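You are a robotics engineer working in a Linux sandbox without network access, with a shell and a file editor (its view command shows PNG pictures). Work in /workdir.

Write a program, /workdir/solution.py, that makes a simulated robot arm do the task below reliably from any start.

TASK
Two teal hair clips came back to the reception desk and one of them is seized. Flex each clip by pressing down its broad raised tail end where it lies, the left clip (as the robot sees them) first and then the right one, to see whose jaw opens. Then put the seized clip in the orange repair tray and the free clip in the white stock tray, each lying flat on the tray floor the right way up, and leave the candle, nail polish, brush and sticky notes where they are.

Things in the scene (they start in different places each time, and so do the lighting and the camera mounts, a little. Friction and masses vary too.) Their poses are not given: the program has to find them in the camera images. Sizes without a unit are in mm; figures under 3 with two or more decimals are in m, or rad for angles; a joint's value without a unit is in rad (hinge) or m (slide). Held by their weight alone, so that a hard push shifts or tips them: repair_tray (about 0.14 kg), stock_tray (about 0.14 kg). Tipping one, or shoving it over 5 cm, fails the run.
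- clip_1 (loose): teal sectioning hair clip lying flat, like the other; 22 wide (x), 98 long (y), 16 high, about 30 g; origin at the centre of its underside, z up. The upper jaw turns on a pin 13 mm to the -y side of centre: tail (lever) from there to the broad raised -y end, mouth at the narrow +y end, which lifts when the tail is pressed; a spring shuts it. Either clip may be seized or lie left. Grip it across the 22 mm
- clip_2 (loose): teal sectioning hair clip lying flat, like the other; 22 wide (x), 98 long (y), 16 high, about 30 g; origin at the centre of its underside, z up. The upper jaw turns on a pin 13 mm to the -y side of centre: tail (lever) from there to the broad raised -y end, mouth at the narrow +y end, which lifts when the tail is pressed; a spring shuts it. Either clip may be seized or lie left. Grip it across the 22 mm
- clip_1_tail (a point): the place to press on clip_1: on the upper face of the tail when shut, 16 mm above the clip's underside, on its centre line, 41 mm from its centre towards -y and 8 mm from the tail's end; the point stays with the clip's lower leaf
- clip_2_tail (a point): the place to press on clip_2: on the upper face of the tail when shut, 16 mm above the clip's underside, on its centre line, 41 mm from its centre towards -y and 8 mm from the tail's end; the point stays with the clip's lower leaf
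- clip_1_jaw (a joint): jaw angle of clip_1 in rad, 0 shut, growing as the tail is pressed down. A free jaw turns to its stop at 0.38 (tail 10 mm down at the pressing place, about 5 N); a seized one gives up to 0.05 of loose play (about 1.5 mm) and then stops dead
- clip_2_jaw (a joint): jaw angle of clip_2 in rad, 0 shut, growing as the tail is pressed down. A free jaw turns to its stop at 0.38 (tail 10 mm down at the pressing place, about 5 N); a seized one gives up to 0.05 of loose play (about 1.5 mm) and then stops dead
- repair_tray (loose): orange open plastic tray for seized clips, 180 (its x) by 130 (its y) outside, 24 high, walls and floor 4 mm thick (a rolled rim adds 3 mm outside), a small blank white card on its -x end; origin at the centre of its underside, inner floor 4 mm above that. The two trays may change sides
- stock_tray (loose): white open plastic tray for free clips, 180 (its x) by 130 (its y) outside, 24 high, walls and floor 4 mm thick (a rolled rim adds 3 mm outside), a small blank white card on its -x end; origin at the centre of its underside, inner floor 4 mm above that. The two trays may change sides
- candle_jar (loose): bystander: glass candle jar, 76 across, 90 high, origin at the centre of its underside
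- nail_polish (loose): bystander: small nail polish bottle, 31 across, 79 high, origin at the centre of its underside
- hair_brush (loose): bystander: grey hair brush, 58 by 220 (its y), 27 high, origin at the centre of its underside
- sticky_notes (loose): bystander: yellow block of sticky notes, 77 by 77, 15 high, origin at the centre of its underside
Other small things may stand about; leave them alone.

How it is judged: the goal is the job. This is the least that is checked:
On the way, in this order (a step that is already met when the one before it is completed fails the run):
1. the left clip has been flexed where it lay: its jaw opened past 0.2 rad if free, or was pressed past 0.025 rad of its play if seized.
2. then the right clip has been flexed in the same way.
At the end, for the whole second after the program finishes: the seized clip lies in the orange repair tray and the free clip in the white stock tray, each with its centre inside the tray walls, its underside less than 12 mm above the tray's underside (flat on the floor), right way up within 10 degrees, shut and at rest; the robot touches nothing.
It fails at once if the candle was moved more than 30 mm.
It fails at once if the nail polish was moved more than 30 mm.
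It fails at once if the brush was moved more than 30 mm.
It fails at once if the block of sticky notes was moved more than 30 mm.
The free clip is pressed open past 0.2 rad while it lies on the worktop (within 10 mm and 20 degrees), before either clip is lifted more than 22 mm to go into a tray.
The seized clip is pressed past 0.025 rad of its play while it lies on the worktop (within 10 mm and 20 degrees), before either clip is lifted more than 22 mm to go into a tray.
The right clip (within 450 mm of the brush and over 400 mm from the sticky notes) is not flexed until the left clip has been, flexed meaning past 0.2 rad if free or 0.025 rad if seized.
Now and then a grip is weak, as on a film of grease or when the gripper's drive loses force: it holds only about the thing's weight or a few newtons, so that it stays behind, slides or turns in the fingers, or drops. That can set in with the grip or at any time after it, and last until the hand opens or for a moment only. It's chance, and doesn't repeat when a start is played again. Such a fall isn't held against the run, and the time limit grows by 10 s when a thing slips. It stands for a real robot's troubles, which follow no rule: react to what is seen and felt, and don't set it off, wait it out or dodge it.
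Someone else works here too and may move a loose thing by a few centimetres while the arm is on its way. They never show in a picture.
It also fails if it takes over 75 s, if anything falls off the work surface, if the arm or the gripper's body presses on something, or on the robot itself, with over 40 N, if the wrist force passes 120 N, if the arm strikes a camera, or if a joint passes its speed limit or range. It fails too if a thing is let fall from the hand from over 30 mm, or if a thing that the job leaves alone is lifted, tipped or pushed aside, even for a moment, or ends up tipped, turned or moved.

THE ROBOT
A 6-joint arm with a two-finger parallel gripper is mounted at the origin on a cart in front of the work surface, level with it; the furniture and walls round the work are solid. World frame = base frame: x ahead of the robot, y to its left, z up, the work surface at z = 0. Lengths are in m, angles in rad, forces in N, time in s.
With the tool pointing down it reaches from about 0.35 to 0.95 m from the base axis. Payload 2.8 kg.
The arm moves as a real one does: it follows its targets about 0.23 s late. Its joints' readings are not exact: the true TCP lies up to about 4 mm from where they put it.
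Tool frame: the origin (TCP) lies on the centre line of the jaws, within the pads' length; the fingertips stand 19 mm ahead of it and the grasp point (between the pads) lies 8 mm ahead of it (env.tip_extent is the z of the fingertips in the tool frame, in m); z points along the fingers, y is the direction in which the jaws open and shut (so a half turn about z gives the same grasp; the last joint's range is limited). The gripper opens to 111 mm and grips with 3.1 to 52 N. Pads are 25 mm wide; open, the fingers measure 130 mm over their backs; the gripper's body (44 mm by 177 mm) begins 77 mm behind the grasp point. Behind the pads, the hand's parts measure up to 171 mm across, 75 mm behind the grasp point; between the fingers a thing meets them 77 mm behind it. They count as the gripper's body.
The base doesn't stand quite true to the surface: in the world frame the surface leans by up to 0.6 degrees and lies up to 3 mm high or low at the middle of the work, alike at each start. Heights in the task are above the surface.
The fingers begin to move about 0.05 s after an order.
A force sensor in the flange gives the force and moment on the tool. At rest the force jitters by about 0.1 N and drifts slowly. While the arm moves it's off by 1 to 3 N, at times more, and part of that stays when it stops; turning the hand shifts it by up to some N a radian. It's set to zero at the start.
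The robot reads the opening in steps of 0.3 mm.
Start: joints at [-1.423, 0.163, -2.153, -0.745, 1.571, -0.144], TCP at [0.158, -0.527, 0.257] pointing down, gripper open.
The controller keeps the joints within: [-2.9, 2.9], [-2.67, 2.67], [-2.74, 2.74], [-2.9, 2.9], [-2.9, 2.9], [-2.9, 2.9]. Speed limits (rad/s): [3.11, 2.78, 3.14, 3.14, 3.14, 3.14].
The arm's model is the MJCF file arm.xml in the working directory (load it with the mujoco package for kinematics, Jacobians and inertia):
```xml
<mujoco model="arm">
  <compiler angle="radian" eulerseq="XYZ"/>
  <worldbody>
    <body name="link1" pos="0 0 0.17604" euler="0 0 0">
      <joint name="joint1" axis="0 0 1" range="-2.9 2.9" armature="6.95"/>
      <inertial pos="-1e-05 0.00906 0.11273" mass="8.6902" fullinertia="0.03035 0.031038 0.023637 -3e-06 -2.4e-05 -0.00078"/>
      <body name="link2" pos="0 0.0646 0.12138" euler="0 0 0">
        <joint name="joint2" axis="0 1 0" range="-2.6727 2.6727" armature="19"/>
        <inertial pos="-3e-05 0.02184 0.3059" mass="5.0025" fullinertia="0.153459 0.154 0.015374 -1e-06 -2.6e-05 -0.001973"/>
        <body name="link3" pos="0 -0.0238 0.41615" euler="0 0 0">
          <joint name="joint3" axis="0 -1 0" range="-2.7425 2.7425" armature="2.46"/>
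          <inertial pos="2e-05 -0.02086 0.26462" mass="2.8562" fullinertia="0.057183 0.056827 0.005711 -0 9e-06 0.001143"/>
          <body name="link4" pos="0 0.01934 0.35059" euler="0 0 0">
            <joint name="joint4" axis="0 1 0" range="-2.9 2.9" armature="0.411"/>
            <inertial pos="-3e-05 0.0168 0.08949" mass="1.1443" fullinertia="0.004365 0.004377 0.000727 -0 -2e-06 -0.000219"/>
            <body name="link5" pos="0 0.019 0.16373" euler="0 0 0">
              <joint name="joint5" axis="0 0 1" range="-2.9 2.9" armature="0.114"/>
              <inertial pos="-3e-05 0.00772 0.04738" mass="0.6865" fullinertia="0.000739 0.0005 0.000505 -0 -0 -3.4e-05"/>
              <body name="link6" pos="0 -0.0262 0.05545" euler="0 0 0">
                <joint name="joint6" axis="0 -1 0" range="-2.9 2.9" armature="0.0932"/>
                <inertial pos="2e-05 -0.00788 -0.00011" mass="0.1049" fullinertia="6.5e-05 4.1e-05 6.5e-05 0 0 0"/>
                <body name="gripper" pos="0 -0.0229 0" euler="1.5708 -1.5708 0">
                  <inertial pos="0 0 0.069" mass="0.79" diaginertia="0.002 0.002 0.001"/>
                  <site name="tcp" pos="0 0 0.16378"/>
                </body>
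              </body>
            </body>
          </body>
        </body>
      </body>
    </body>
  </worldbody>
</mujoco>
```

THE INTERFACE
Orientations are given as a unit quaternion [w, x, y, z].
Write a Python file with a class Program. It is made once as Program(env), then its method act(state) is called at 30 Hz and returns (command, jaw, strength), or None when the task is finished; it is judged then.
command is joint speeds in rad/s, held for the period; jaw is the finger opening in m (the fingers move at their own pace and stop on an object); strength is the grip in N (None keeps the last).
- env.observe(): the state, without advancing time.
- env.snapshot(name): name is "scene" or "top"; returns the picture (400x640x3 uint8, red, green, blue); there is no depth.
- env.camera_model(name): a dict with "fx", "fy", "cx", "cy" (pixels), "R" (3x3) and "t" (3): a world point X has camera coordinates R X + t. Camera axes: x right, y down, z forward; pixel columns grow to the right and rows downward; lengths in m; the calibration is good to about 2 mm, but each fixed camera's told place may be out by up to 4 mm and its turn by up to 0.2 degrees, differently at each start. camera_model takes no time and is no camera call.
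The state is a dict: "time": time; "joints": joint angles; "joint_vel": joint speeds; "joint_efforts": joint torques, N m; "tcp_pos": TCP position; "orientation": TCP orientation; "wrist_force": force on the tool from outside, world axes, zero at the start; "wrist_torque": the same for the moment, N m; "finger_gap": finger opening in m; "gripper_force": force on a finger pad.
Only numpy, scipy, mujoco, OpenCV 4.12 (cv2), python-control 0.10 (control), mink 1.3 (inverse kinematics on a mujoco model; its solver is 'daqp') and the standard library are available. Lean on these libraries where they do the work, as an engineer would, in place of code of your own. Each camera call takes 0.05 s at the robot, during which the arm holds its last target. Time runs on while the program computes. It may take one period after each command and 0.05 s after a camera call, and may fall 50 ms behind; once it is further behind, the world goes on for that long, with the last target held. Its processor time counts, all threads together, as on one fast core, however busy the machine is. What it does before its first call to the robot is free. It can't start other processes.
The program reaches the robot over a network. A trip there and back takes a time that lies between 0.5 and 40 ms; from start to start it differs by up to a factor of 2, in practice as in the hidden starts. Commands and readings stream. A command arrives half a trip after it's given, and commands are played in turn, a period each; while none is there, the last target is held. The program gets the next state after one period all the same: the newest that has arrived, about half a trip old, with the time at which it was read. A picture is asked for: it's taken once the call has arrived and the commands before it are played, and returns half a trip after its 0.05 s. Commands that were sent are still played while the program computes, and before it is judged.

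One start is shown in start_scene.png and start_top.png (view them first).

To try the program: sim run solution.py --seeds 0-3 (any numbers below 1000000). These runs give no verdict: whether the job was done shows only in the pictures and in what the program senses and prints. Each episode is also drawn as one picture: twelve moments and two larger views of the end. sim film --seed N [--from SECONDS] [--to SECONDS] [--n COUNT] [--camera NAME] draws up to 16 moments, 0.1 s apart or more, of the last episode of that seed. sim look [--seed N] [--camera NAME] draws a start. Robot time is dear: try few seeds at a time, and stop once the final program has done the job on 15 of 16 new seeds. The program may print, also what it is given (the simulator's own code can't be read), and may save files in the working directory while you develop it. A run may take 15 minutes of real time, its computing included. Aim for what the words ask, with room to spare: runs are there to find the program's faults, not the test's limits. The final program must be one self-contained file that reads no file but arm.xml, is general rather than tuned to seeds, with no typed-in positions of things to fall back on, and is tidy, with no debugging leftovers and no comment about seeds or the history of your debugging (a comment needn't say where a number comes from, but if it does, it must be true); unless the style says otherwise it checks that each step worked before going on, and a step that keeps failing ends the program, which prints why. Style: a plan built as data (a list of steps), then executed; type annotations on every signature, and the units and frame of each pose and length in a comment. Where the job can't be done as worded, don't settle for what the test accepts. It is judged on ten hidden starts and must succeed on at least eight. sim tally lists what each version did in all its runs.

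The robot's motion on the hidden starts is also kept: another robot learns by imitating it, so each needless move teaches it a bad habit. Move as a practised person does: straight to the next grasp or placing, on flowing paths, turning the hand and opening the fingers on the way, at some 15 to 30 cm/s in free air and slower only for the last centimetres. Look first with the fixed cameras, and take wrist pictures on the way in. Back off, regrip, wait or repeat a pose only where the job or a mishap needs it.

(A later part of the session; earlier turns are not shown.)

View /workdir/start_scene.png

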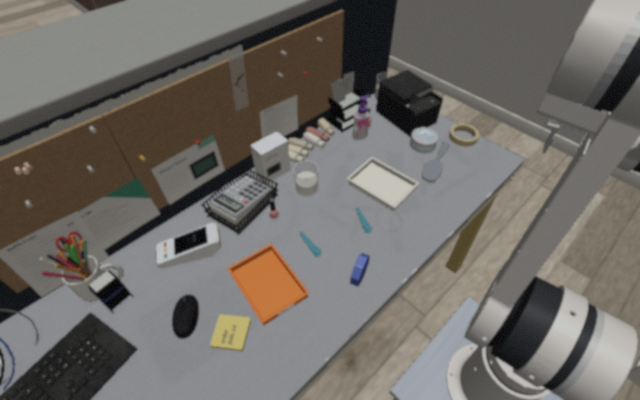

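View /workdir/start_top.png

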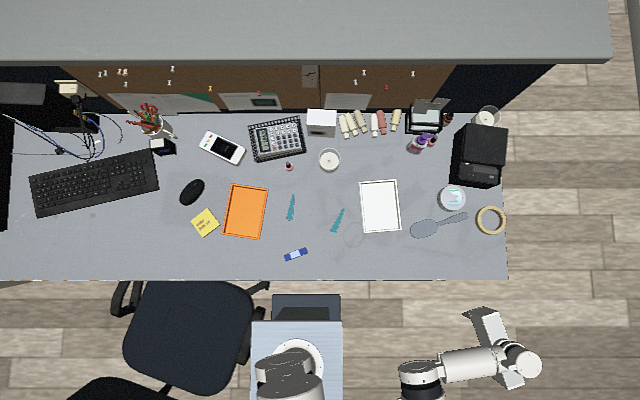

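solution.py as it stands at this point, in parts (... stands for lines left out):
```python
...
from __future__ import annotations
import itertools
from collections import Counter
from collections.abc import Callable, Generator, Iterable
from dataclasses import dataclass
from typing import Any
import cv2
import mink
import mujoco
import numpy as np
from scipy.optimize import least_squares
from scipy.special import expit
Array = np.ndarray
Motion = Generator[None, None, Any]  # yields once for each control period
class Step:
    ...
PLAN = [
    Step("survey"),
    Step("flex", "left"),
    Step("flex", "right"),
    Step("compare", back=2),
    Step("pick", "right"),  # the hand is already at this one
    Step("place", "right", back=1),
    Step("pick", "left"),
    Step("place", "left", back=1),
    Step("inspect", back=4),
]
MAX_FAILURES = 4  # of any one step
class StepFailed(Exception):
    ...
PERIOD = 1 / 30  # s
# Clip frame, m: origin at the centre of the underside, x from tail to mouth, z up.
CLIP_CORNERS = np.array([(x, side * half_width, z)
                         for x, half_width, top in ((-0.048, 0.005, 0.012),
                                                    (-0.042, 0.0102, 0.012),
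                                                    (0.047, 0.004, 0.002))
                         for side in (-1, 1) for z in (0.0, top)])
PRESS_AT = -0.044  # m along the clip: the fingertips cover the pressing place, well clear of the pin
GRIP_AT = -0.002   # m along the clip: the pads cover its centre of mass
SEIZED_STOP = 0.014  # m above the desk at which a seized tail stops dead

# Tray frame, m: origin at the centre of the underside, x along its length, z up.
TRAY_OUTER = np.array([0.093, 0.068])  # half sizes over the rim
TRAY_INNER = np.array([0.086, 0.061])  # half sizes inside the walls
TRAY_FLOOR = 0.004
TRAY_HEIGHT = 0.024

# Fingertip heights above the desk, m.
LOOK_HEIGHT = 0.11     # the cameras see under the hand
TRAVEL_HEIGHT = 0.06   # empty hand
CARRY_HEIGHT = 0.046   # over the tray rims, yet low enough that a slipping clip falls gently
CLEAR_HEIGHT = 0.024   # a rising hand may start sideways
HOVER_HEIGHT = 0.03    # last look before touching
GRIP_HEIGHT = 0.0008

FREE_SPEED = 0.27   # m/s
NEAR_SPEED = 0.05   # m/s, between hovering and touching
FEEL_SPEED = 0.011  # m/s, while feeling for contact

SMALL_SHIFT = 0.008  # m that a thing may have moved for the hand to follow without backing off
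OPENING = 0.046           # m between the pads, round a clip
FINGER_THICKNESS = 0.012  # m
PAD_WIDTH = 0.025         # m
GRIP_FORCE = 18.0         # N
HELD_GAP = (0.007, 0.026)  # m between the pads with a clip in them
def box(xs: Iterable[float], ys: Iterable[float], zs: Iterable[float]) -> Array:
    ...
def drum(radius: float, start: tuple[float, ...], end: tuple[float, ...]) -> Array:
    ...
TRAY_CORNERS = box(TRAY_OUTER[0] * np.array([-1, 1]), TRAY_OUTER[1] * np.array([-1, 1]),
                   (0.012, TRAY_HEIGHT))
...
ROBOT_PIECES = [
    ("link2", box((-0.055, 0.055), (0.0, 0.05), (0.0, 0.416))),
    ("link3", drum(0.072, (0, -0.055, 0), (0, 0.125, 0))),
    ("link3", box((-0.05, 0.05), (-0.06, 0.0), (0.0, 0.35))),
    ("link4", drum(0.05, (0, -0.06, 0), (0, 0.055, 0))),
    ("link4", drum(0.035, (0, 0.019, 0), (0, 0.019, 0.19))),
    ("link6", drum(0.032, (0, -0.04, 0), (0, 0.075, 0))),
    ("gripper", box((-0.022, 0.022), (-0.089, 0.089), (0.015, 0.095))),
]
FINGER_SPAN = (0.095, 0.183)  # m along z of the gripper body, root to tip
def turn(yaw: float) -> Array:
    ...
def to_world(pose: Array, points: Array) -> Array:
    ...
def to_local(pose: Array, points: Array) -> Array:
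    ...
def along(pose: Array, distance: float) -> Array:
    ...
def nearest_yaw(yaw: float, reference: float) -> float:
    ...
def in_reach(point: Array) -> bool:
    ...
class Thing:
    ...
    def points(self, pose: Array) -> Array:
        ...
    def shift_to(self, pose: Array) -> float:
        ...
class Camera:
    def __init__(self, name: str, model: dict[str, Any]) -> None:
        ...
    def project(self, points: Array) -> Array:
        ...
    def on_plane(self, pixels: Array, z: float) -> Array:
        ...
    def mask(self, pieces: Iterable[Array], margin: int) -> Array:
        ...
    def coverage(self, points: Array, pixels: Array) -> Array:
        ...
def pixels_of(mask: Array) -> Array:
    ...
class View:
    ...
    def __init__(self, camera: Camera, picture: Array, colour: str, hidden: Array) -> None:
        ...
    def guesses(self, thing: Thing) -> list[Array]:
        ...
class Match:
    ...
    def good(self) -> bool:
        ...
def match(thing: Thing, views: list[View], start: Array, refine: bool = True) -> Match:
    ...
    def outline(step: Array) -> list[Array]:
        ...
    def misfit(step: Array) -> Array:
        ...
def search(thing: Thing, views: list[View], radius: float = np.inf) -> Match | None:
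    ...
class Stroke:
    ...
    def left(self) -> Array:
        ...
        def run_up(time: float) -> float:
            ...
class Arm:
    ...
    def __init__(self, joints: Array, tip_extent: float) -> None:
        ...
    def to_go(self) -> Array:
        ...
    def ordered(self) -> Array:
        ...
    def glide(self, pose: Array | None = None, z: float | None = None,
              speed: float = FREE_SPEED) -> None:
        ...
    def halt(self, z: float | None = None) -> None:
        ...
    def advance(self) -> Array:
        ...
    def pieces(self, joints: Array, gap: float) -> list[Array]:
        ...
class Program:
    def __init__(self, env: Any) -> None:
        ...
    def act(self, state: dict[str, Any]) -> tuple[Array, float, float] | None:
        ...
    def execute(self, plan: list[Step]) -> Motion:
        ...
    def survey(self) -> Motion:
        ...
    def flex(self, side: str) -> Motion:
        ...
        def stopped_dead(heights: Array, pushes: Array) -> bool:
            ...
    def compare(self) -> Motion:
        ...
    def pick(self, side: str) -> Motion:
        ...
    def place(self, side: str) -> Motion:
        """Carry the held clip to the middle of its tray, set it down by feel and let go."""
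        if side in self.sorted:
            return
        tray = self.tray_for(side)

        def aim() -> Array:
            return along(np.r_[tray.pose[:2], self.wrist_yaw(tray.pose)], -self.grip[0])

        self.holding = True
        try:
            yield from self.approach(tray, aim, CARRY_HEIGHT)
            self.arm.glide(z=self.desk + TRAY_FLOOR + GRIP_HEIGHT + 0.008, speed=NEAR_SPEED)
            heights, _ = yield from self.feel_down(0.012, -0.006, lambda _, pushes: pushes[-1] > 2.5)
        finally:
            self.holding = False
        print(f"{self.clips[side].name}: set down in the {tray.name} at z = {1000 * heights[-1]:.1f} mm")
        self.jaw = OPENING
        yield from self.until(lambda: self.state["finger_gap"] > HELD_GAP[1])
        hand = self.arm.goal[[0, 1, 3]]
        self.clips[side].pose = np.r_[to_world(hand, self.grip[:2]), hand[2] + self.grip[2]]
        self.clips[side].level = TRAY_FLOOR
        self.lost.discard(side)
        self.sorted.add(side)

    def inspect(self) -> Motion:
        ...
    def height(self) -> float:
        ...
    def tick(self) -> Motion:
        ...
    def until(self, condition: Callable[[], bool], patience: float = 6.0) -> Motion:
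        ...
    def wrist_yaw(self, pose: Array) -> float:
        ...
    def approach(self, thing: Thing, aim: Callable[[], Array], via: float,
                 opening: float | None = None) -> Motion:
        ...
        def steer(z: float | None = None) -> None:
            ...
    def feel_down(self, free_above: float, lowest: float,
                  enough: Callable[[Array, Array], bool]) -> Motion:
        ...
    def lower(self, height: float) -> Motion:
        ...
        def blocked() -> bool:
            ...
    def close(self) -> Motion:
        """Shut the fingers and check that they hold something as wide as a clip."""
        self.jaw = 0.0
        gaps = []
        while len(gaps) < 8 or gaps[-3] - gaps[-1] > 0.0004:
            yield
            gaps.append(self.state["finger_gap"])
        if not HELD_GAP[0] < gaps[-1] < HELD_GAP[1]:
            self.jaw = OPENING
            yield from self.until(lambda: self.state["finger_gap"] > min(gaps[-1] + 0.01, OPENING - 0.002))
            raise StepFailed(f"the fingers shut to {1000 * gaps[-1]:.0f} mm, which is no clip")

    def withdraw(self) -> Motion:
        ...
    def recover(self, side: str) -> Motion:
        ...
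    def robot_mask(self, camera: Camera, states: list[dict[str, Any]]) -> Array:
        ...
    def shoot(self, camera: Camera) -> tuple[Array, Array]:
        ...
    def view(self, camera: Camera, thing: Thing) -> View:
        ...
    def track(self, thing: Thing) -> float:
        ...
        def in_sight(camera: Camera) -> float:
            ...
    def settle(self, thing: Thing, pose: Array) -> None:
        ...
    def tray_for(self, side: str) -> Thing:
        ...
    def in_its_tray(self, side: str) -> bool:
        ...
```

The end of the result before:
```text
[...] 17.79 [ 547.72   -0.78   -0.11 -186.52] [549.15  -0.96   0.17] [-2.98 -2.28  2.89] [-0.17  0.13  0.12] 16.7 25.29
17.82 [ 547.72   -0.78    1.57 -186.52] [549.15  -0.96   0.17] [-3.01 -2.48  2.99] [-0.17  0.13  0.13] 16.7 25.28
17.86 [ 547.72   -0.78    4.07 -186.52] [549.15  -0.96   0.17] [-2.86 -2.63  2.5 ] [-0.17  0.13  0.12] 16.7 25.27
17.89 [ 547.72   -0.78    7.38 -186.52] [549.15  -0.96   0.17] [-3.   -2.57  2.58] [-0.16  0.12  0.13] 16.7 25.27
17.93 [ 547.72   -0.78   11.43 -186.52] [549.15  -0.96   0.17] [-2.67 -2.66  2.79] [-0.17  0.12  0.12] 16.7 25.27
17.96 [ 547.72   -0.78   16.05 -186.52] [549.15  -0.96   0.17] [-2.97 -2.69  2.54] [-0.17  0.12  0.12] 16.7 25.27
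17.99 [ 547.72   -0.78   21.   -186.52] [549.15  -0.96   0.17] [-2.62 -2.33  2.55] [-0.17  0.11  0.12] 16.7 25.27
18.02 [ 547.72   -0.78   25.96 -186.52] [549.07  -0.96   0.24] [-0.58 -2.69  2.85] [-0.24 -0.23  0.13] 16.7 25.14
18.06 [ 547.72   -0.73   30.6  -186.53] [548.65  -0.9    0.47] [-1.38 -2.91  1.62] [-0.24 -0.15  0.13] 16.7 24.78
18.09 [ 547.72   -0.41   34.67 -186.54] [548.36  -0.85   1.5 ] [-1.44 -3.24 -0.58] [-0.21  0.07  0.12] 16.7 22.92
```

```bash
cd /workdir; python - <<'E'
s=open('solution.py').read()
def rep(a,b):
    global s
    assert s.count(a)==1,a
    s=s.replace(a,b)
rep('GRIP_HEIGHT = 0.0008','GRIP_HEIGHT = 0.002')
rep('GRIP_AT = -0.002   # m along the clip: the pads cover its centre of mass','GRIP_AT = -0.012   # m along the clip: at the pin, where it is solid')
rep('''        self.jaw = OPENING
        yield from self.until(lambda: self.state["finger_gap"] > HELD_GAP[1])
''','''        # The arm lags more than the fingers do. Ordered up first, it stops pressing as they open,
        # so that no fingertip drags the clip along.
        self.arm.glide(z=self.desk + TRAVEL_HEIGHT)
        for _ in range(round(0.2 / PERIOD)):
            yield
        self.jaw = OPENING
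        yield from self.until(lambda: self.state["finger_gap"] > HELD_GAP[1])
''')
open('solution.py','w').write(s)
E
cat solution.py devtail.py > dev.py; sim run dev.py --seeds 5,9,14,15 | grep -v drawn
```

```text
seed 5: ran (23.33 s, 0.2 s of it while the program computed)
  peaks (forces smoothed over 0.04 s; joint_speed as a share of its limit): {'wrist_N': 17.47, 'joint_speed': 0.37}
  printed:
    log 780568207
    left clip: its tail sank 0.6 mm under load and stopped at z = 11.7 mm
    right clip: its tail sank 6.0 mm under load and stopped at z = 5.1 mm
    The left clip is seized.
       [10.9 gap 18.0 F 17.6 h 3.0]
    right clip: set down in the white tray at z = 5.8 mm
       [17.5 gap 18.3 F 17.8 h 3.1]
    left clip: set down in the orange tray at z = 3.9 mm
       [21.8 settle left clip d=[0.7 2.6] dyaw=-1.9]
       [22.0 settle right clip d=[2.4 1.8] dyaw=-1.7]
    Done: both clips lie in their trays.
seed 9: ran (23.42 s, 0.2 s of it while the program computed)
  peaks (forces smoothed over 0.04 s; joint_speed as a share of its limit): {'wrist_N': 16.26, 'joint_speed': 0.41}; upsets: ['clip_1 was moved 22 mm at 2.7 s']
  printed:
    log 886178193
    3.1 s: the left clip has moved by 22 mm
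       [3.1 settle left clip d=[-19.9  -9.9] dyaw=-0.2]
    left clip: its tail sank 6.7 mm under load and stopped at z = 3.9 mm
    right clip: its tail sank 0.5 mm under load and stopped at z = 12.5 mm
    The right clip is seized.
       [11.4 gap 18.5 F 17.3 h 3.1]
    right clip: set down in the orange tray at z = 6.2 mm
       [15.7 settle left clip d=[ 4.3 -0.4] dyaw=0.1]
       [17.5 gap 18.0 F 17.6 h 3.1]
    left clip: set down in the white tray at z = 4.8 mm
       [21.9 settle left clip d=[1.  3.3] dyaw=-3.9]
       [22.1 settle right clip d=[5.3 2.3] dyaw=-3.6]
    Done: both clips lie in their trays.
seed 14: ran (23.16 s, 0.17 s of it while the program computed)
  peaks (forces smoothed over 0.04 s; joint_speed as a share of its limit): {'wrist_N': 16.65, 'joint_speed': 0.25}
  printed:
    log 481674469
       [3.5 settle left clip d=[ 0.8 -1.8] dyaw=-2.7]
    left clip: its tail sank 0.5 mm under load and stopped at z = 11.8 mm
    right clip: its tail sank 5.7 mm under load and stopped at z = 5.5 mm
    The left clip is seized.
       [10.9 gap 18.0 F 17.6 h 3.1]
    right clip: set down in the white tray at z = 5.7 mm
       [15.5 settle left clip d=[0.3 1.6] dyaw=2.1]
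       [17.2 gap 18.3 F 17.3 h 3.1]
    left clip: set down in the orange tray at z = 4.0 mm
       [21.6 settle left clip d=[-1.1  5.8] dyaw=-2.8]
       [21.9 settle right clip d=[1.7 5.8] dyaw=-0.8]
    Done: both clips lie in their trays.
seed 15: ran (24.32 s, 0.2 s of it while the program computed)
  peaks (forces smoothed over 0.04 s; joint_speed as a share of its limit): {'wrist_N': 16.09, 'joint_speed': 0.44}
  printed:
    log 386409980
    left clip: its tail sank 7.5 mm under load and stopped at z = 3.3 mm
    right clip: its tail sank 0.5 mm under load and stopped at z = 12.6 mm
    The right clip is seized.
       [11.6 gap 18.3 F 17.7 h 3.0]
    right clip: set down in the orange tray at z = 4.1 mm
       [18.2 gap 18.8 F 17.8 h 3.1]
    left clip: set down in the white tray at z = 7.1 mm
       [22.8 settle left clip d=[6.1 1.8] dyaw=-3.5]
       [23.0 settle right clip d=[-1.3  2.1] dyaw=-2.6]
    Done: both clips lie in their trays.
4 run
```

```bash
cd /workdir; cat > cl.py <<'E'
import pickle,sys,numpy as np
np.set_printoptions(precision=1,suppress=True,linewidth=200)
for i in sys.argv[1:]:
    L=pickle.load(open(f'exp/r{i}.pkl','rb'))['log'];g=lambda k:np.array([l[k] for l in L])
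    F=g('gripper_force');gap=g('finger_gap');fz=g('wrist_force')[:,2];h=(F>10)&(gap>.01)
    for a,b in zip(np.nonzero(h[1:]&~h[:-1])[0]+1,np.nonzero(~h[1:]&h[:-1])[0]+1):
        print(i,'close',fz[a-1:a+12:2]-fz[a-5],'gap',np.unique(gap[a+3:b-1])*1e3,'F',F[a+3:b-1].min().round(1),'release',fz[b-9:b+4]-fz[b-14], 'z',(g('tcp_pos')[b,2]-g('tcp_pos')[b-6,2]).round(4))
E
python cl.py 780568207 886178193 481674469 386409980; echo; python cl.py 974306355 967117040 | cut -c1-100
cat > droptail.py <<'E'

_Dev = Program
class Program(_Dev):
    """Lets go of the first carried clip once, at a given distance from the tray's rim."""
    def place(s, side):
        s.cur=side; yield from super().place(side)
    def act(s, st):
        r=super().act(st)
        if r is None: return r
        if not hasattr(s,'n'): s.n={}; s.k=0; s.D=DIST[int(abs(s.env.camera_model('top')['t'][0])*1e5)%len(DIST)]
        if s.holding and s.cur not in s.n:
            d=abs(to_local(s.tray_for(s.cur).pose,st['tcp_pos'][:2])[1])-.068
            D=s.D[s.cur=='left']
            if s.height>s.desk+.012 and d<D+.03: s.n[s.cur]=1; s.k=2; print(f"   [{st['time']:.1f} TEST let go {s.cur} D={D} d={d:.3f}]")
        if s.k: s.k-=1; return r[0],.03,r[2]
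        return r
E
(cat solution.py devtail.py; echo 'DIST=[(1,.01),(.05,0),(.02,-.02),(.1,.03)]'; cat droptail.py) > drop.py; sim run drop.py --seeds 16-19
```

```text
780568207 close [0.4 1.4 3.3 4.8 5.2 4.8 0.1] gap [18.] F 17.7 release [ 0.4  6.1  7.4  9.2 11.3 10.2  9.9 10.  10.   7.8 -0.1 -0.4 -0.5] z -0.0
780568207 close [ 0.   1.2  2.6  3.5  4.2  3.8 -1.1] gap [18.3 18.5] F 17.8 release [-0.2  6.2  8.7 11.5  6.3  7.7  7.4  7.5  7.6  2.6  0.2 -1.  -1.9] z -0.0001
886178193 close [ 0.1  0.9  2.6  4.1  4.9  4.1 -0.9] gap [18.5] F 17.2 release [-0.1  6.9  7.6 10.1 11.9 11.4 10.9 10.9 10.7  5.9 -0.2 -1.3 -1.5] z 0.0
886178193 close [0.3 1.7 3.9 5.4 6.5 6.2 0.6] gap [18.] F 17.6 release [-0.4  7.1  8.1 10.6 12.7 12.  12.  12.1 12.1  6.7 -0.1 -0.8 -0.9] z 0.0
481674469 close [-0.2  0.7  2.8  3.8  4.1  4.5 -0.6] gap [18.] F 17.7 release [ 0.2  7.6  8.  10.3 11.6 11.  10.7 11.  11.1  6.4 -0.5 -0.8 -1.1] z 0.0
481674469 close [ 0.2  1.   3.   4.4  4.9  4.9 -0.6] gap [18.3] F 17.3 release [-0.2  7.6  8.5 10.9 14.  12.9 12.8 13.1 13.   5.1  0.  -0.9 -1.2] z 0.0001
386409980 close [ 0.   0.6  2.3  3.4  4.   3.9 -0.5] gap [18.3] F 17.7 release [ 0.4  6.6  7.9 10.3 12.5 12.3 12.4 12.2 12.   1.4  0.9 -0.2 -1. ] z -0.0
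386409980 close [0.6 1.4 2.7 3.8 4.1 4.1 0.3] gap [18.8] F 17.7 release [ 0.7  6.   6.9  8.8  7.9  8.1  7.2  7.8  7.7  3.   0.4 -0.5 -1.4] z -0.0003

974306355 close [ 0.   1.1  2.5  4.3  4.   3.4 -1.1] gap [17.2] F 17.8 release [-0.8 -0.8 -0.1 -0.7 
974306355 close [-0.1  1.4  3.2  4.8  5.4  5.6 -0.6] gap [17.2 17.5] F 17.8 release [-0.3 -0.2 -0.1 
967117040 close [ 1.1  2.8  5.1  7.5  1.5  0.9 -0.3] gap [16.7] F 16.6 release [0.3 0.3 1.2 1.5 2.9 
967117040 close [-2.4 -2.9 -2.2 -1.8 -1.2 -0.9 -2.7] gap [16.2] F 17.9 release [ 0.1  0.  -0.2 -0.2 
967117040 close [-0.3  1.7  3.1  4.9  4.8  5.3 -1.6] gap [17.] F 17.8 release [ 0.2  0.1  0.3 -0.2  
seed 16: ran (36.37 s, 0.28 s of it while the program computed)
  peaks (forces smoothed over 0.04 s; joint_speed as a share of its limit): {'wrist_N': 69.57, 'joint_speed': 0.29}; upsets: ['clip_1 was moved 20 mm at 2.0 s']
  printed:
    log 520261689
    left clip: its tail sank 0.5 mm under load and stopped at z = 11.7 mm
    6.4 s: the right clip has moved by 21 mm
       [6.4 settle right clip d=[20.3  4.9] dyaw=-0.7]
    right clip: its tail sank 6.8 mm under load and stopped at z = 4.1 mm
    The left clip is seized.
       [11.6 gap 18.8 F 17.5 h 3.1]
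       [12.9 TEST let go right D=0.1 d=0.122]
    13.2 s: place right failed: the clip slipped out of the fingers
       [14.3 settle right clip d=[-93.7 208.2] dyaw=33.8]
       [16.8 gap 18.8 F 17.6 h 3.0]
    right clip: set down in the white tray at z = 4.2 mm
       [20.8 settle left clip d=[2.9 3.9] dyaw=-1.4]
       [22.5 gap 18.5 F 17.7 h 3.1]
       [24.0 TEST let go left D=0.03 d=0.051]
    24.4 s: place left failed: the clip slipped out of the fingers
       [25.4 settle left clip d=[ -49.7 -244. ] dyaw=-17.4]
       [26.5 settle left clip d=[ 1.  -0.6] dyaw=-2.9]
    27.0 s: pick left failed: the fingers came down on something
       [28.2 settle left clip d=[-1.6  1.1] dyaw=1.9]
    29.4 s: pick left failed: the fingers came down on something
       [30.6 settle left clip d=[ 0.2 -0.2] dyaw=0.1]
    31.8 s: pick left failed: the fingers came down on something
       [33.0 settle left clip d=[ 0.1 -0.2] dyaw=0.1]
    34.2 s: pick left failed: the fingers came down on something
    Giving up: pick left failed 4 times.
seed 17: ran (32.88 s, 0.22 s of it while the program computed)
  peaks (forces smoothed over 0.04 s; joint_speed as a share of its limit): {'wrist_N': 18.22, 'joint_speed': 0.25}
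  printed:
    log 328086352
    left clip: its tail sank 0.8 mm under load and stopped at z = 11.5 mm
    right clip: its tail sank 6.6 mm under load and stopped at z = 5.0 mm
    The left clip is seized.
       [11.2 gap 18.5 F 17.1 h 3.2]
       [11.7 TEST let go right D=1 d=0.265]
    12.0 s: place right failed: the clip slipped out of the fingers
       [13.2 settle right clip d=[6.3 5.4] dyaw=-4.5]
       [15.5 gap 18.3 F 17.3 h 3.2]
    right clip: set down in the white tray at z = 4.4 mm
       [21.9 gap 18.8 F 17.5 h 3.1]
       [23.5 TEST let go left D=0.01 d=0.037]
    23.8 s: place left failed: the clip slipped out of the fingers
       [24.9 settle left clip d=[  85.  -212.4] dyaw=10.3]
       [27.4 gap 21.1 F 17.8 h 3.1]
    left clip: set down in the orange tray at z = 5.0 mm
       [31.4 settle left clip d=[ 1.9 -0.1] dyaw=-0.8]
       [31.6 settle right clip d=[-2.5  4.6] dyaw=0.3]
    Done: both clips lie in their trays.
seed 18: ran (33.31 s, 0.24 s of it while the program computed)
  peaks (forces smoothed over 0.04 s; joint_speed as a share of its limit): {'wrist_N': 18.22, 'joint_speed': 0.21}; upsets: ['clip_1 was moved 35 mm at 2.5 s']
  printed:
    log 170277119
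    left clip: its tail sank 0.5 mm under load and stopped at z = 11.7 mm
    6.2 s: the right clip has moved by 42 mm
       [6.2 settle right clip d=[31. 28.] dyaw=0.6]
    6.7 s: the right clip has moved by 10 mm
       [6.7 settle right clip d=[-10.1  -0.2] dyaw=-1.0]
    right clip: its tail sank 7.0 mm under load and stopped at z = 4.1 mm
    The left clip is seized.
       [11.7 gap 18.8 F 17.6 h 3.1]
       [12.2 TEST let go right D=1 d=0.216]
    12.5 s: place right failed: the clip slipped out of the fingers
       [13.6 settle right clip d=[5.9 2.4] dyaw=-1.6]
       [16.0 gap 18.5 F 17.5 h 3.2]
    right clip: set down in the white tray at z = 3.5 mm
       [22.3 gap 18.5 F 17.4 h 3.1]
       [23.9 TEST let go left D=0.01 d=0.036]
    24.2 s: place left failed: the clip slipped out of the fingers
       [25.3 settle left clip d=[  36.4 -198.3] dyaw=-6.1]
       [27.8 gap 18.3 F 17.1 h 3.1]
    left clip: set down in the orange tray at z = 5.4 mm
       [31.8 settle left clip d=[1.1 4.1] dyaw=-2.6]
       [32.0 settle right clip d=[2.3 3.2] dyaw=-2.5]
    Done: both clips lie in their trays.
seed 19: ran (26.14 s, 0.28 s of it while the program computed)
  peaks (forces smoothed over 0.04 s; joint_speed as a share of its limit): {'wrist_N': 18.35, 'joint_speed': 0.35}
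  printed:
    log 309690879
    left clip: its tail sank 6.0 mm under load and stopped at z = 4.8 mm
    right clip: its tail sank 0.5 mm under load and stopped at z = 12.5 mm
    The right clip is seized.
       [11.0 gap 18.8 F 17.2 h 3.0]
       [11.5 TEST let go right D=1 d=0.111]
    11.8 s: place right failed: the clip slipped out of the fingers
       [12.9 settle right clip d=[8.2 4.1] dyaw=-7.1]
       [15.3 gap 18.8 F 17.3 h 3.0]
    right clip: set down in the orange tray at z = 6.4 mm
       [21.7 gap 18.5 F 17.2 h 3.1]
       [22.7 TEST let go left D=0.01 d=0.036]
    23.1 s: place left failed: the clip slipped out of the fingers
       [24.2 settle left clip d=[ 63.3 106.2] dyaw=161.4]
       [24.5 settle left clip d=[ 0.9 -1.1] dyaw=-1.1]
       [24.8 settle right clip d=[4.2 3.6] dyaw=-4.1]
    Done: both clips lie in their trays.
seed 16 drawn, picture: /workdir/pics/film_37_16.png
seed 17 drawn, picture: /workdir/pics/film_37_17.png
seed 18 drawn, picture: /workdir/pics/film_37_18.png
seed 19 drawn, picture: /workdir/pics/film_37_19.png
4 run
```

```bash
cd /workdir; cat > zoom.py <<'E'
import pickle,sys,cv2,numpy as np,solution as S
cols=[]
for a in sys.argv[1:]:
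    i,t=a.split('@');d=pickle.load(open(f'exp/r{i}.pkl','rb'));r=[]
    for name in('top','scene'):
        n,p,s=min((x for x in d['pics'] if x[0]==name),key=lambda x:abs(x[2]['time']-float(t)))
        c=S.Camera(n,d['cams'][n]);u,v=c.project(np.array([[*s['tcp_pos'][:2],0]]))[0].astype(int)
        r.append(cv2.resize(p[v-45:v+45,u-45:u+45],None,fx=5,fy=5,interpolation=cv2.INTER_CUBIC))
    cols.append(np.vstack(r))
cv2.imwrite('C.png',np.hstack(cols)[...,::-1])
E
python zoom.py 520261689@25.4 328086352@24.9 170277119@25.3 309690879@24.2
```

View /workdir/C.png

View /workdir/pics/film_37_19.png

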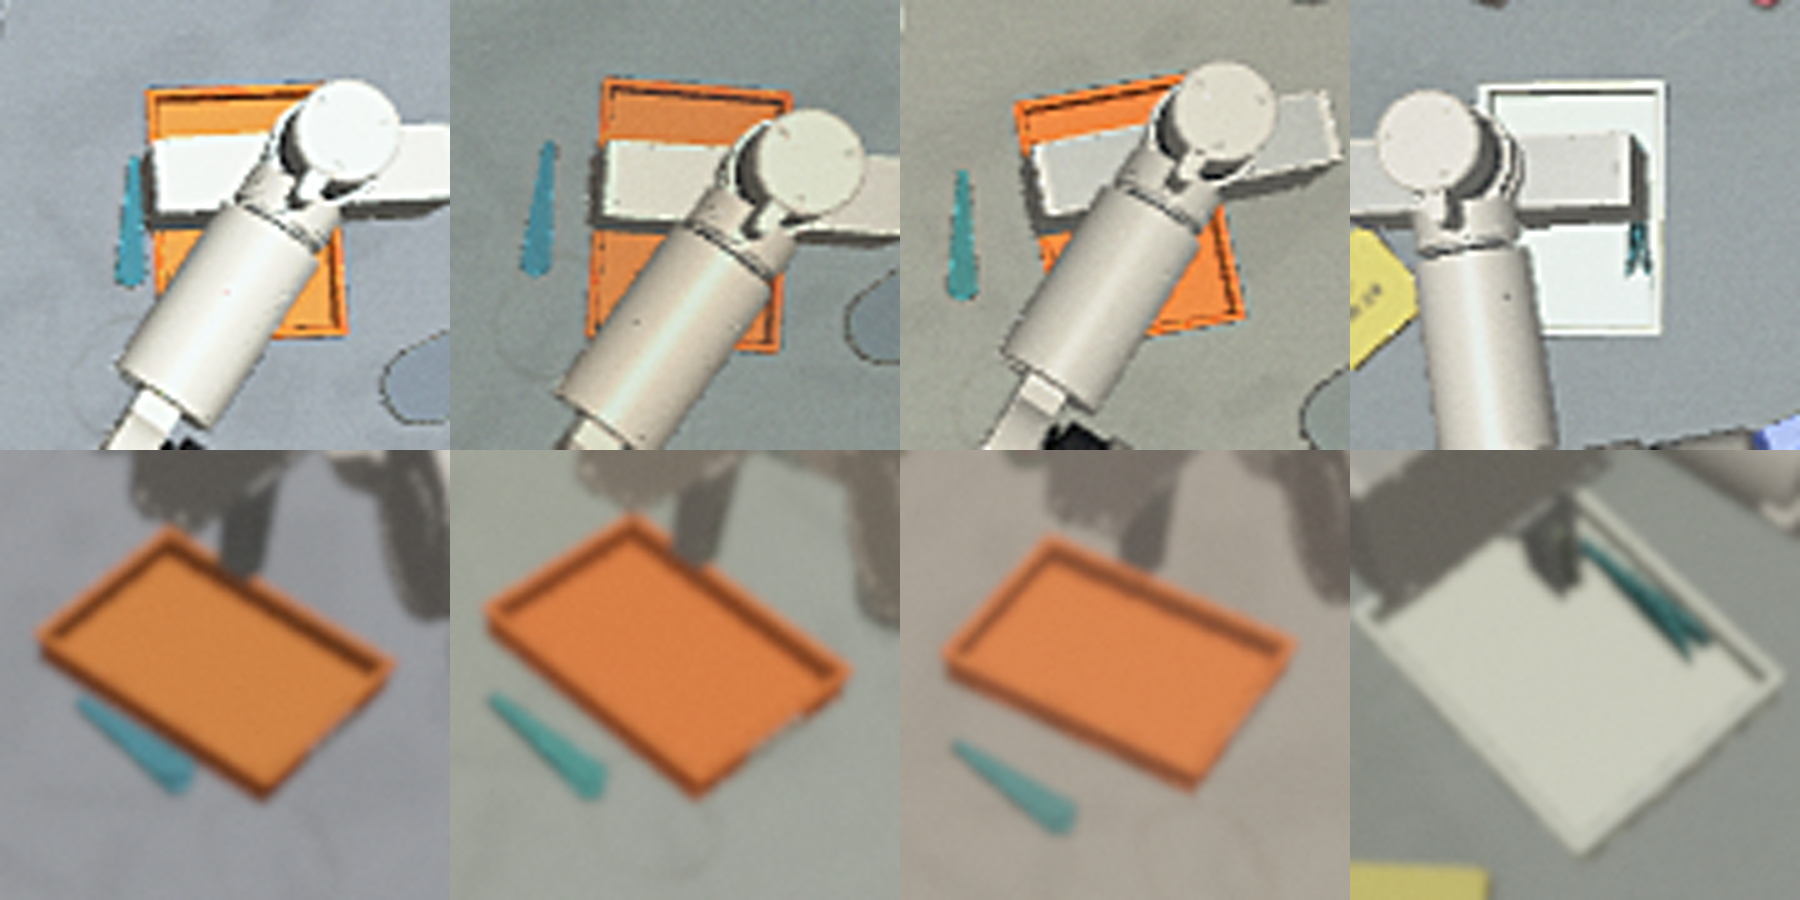

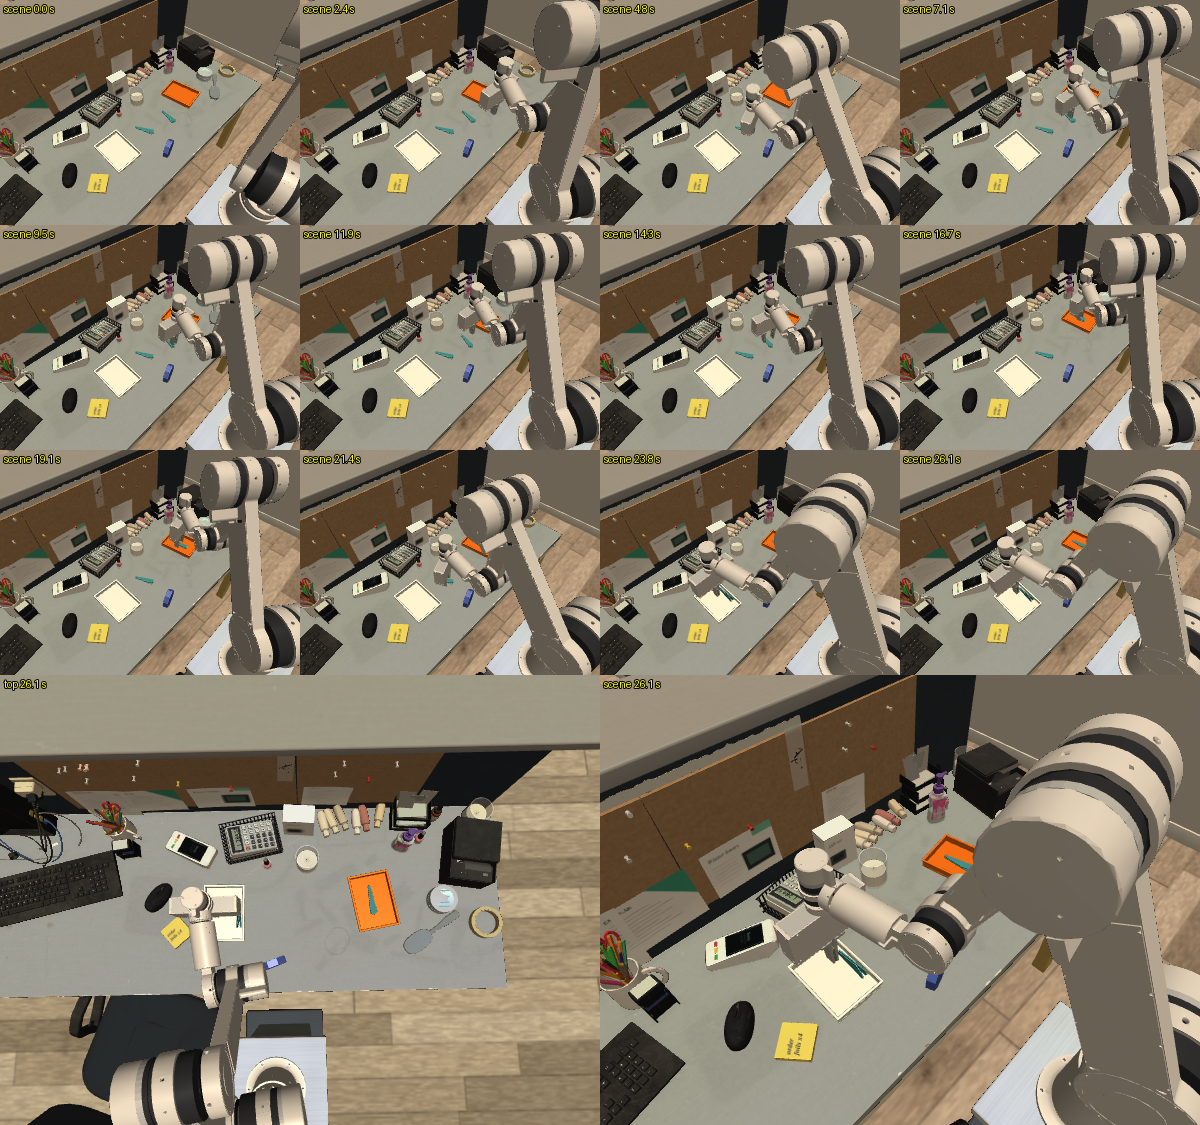

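```bash
cd /workdir; cat > side.py <<'E'
import pickle,sys,glob,cv2,numpy as np,solution as S
arm=S.Arm(np.zeros(6),.019)
for f in sorted(glob.glob('exp/r*')):
    d=pickle.load(open(f,'rb'));out=[]
    for k,pics in(('start',d['pics'][:2]),('end',d['pics'][-2:])):
      for n,p,s in pics:
        c=S.Camera(n,d['cams'][n]);h=c.mask(arm.pieces(s['joints'],s['finger_gap']),2)
        th=S.Thing('c','teal',S.CLIP_CORNERS,.003,np.zeros(3),.004*(k=='end'))
        for _ in range(1+(k=='end')):
            v=S.View(c,p,'teal',h);m=S.search(th,[v])
            if m is None:break
            core=c.mask([th.points(m.pose)],0)&~h&(v.share>.6)
            out.append(f'{k[0]}{n[0]} {m.seen:.1f}/{m.agreement:.2f}/{np.median(p[...,1][core]):.0f}');h=h|c.mask([th.points(m.pose)],2)
    print(f[5:-4].rjust(9),' | '.join(out))
E
python side.py
```

```text
170277119 st 1.0/0.97/144 | ss 1.0/1.00/144 | et 1.0/0.98/142 | et 0.9/0.85/nan | es 1.0/0.99/142 | es 1.0/0.99/149
295199565 st 1.0/0.99/142 | ss 1.0/1.00/138 | et 0.6/0.99/135 | et 1.0/0.99/138 | es 1.0/0.98/141
309690879 st 1.0/0.99/146 | ss 1.0/1.00/127 | et 1.0/0.99/145 | es 0.6/0.85/98
328086352 st 1.0/0.99/136 | ss 1.0/1.00/146 | et 1.0/0.99/132 | es 1.0/0.98/150 | es 1.0/0.98/144
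343415794 st 1.0/0.98/148 | ss 1.0/0.99/154 | et 1.0/0.99/147 | es 1.0/0.99/155 | es 1.0/0.96/157
386409980 st 1.0/0.99/146 | ss 1.0/1.00/137 | et 1.0/0.99/144 | es 1.0/1.00/139 | es 1.0/0.97/140
404546748 st 1.0/0.97/153 | ss 1.0/1.00/133 | et 1.0/0.99/151 | et 0.5/0.98/148 | es 0.9/1.00/141 | es 0.3/0.86/132
407051569 st 1.0/0.98/157 | ss 1.0/1.00/136 | et 0.4/0.99/154 | et 1.0/0.99/157 | es 0.9/0.99/136
407428530 st 1.0/0.97/152 | ss 1.0/1.00/143 | et 1.0/0.99/151 | es 1.0/1.00/145 | es 1.0/0.99/144
407992320 st 1.0/0.97/151 | ss 1.0/1.00/140 | et 1.0/0.98/149 | et 0.9/0.78/nan | es 1.0/0.99/138
458483723 st 1.0/0.98/150 | ss 1.0/0.99/122 | et 1.0/0.99/151 | et 0.4/0.99/148 | es 0.9/1.00/122
481674469 st 1.0/0.98/152 | ss 1.0/0.99/135 | et 1.0/0.98/150 | et 0.4/0.99/152 | es 0.9/0.99/138
520261689 st 1.0/0.99/158 | ss 1.0/0.99/137 | es 1.0/0.99/140 | es 1.0/0.97/143 | es 0.6/0.99/138 | es 1.0/0.97/142
581820475 st 1.0/0.98/141 | ss 1.0/0.99/144 | et 1.0/0.99/139 | es 1.0/1.00/146 | es 1.0/0.93/149
583067396 st 1.0/0.99/144 | ss 1.0/1.00/122 | et 0.5/0.99/140 | et 1.0/0.99/142 | es 1.0/0.99/125
 62684444 st 1.0/0.99/141 | ss 1.0/0.99/140 | et 1.0/0.99/136 | es 1.0/1.00/146
743564056 st 1.0/0.99/155 | ss 1.0/1.00/142 | et 1.0/0.99/155 | et 0.3/0.99/154 | es 1.0/0.97/144
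780568207 st 1.0/0.99/141 | ss 1.0/0.99/140 | et 1.0/0.99/137 | es 0.9/1.00/147
886178193 st 1.0/0.99/142 | ss 1.0/1.00/138 | et 0.4/0.99/134 | et 1.0/0.99/138 | es 1.0/0.99/141
966459619 st 1.0/0.99/139 | ss 1.0/0.99/140 | et 1.0/0.99/132 | es 1.0/0.98/137 | es 1.0/0.95/143
967117040 st 1.0/0.99/141 | ss 1.0/0.99/140 | et 1.0/0.99/136 | et 0.4/0.98/139 | es 1.0/1.00/146
974306355 st 1.0/0.99/140 | ss 1.0/0.98/140 | et 1.0/0.99/137 | es 1.0/0.99/142 | es 1.0/0.95/144
977833447 st 1.0/0.99/140 | ss 1.0/0.99/128 | et 1.0/0.99/134 | es 1.0/0.98/133 | es 1.0/0.97/127
998271238 st 1.0/0.99/142 | ss 1.0/1.00/138 | et 0.6/0.99/136 | et 1.0/0.99/138 | es 1.0/0.98/141
numpy/_core/fromnumeric.py:3860: RuntimeWarning: Mean of empty slice.
  return _methods._mean(a, axis=axis, dtype=dtype,
numpy/_core/_methods.py:144: RuntimeWarning: invalid value encountered in scalar divide
  ret = ret.dtype.type(ret / rcount)
```

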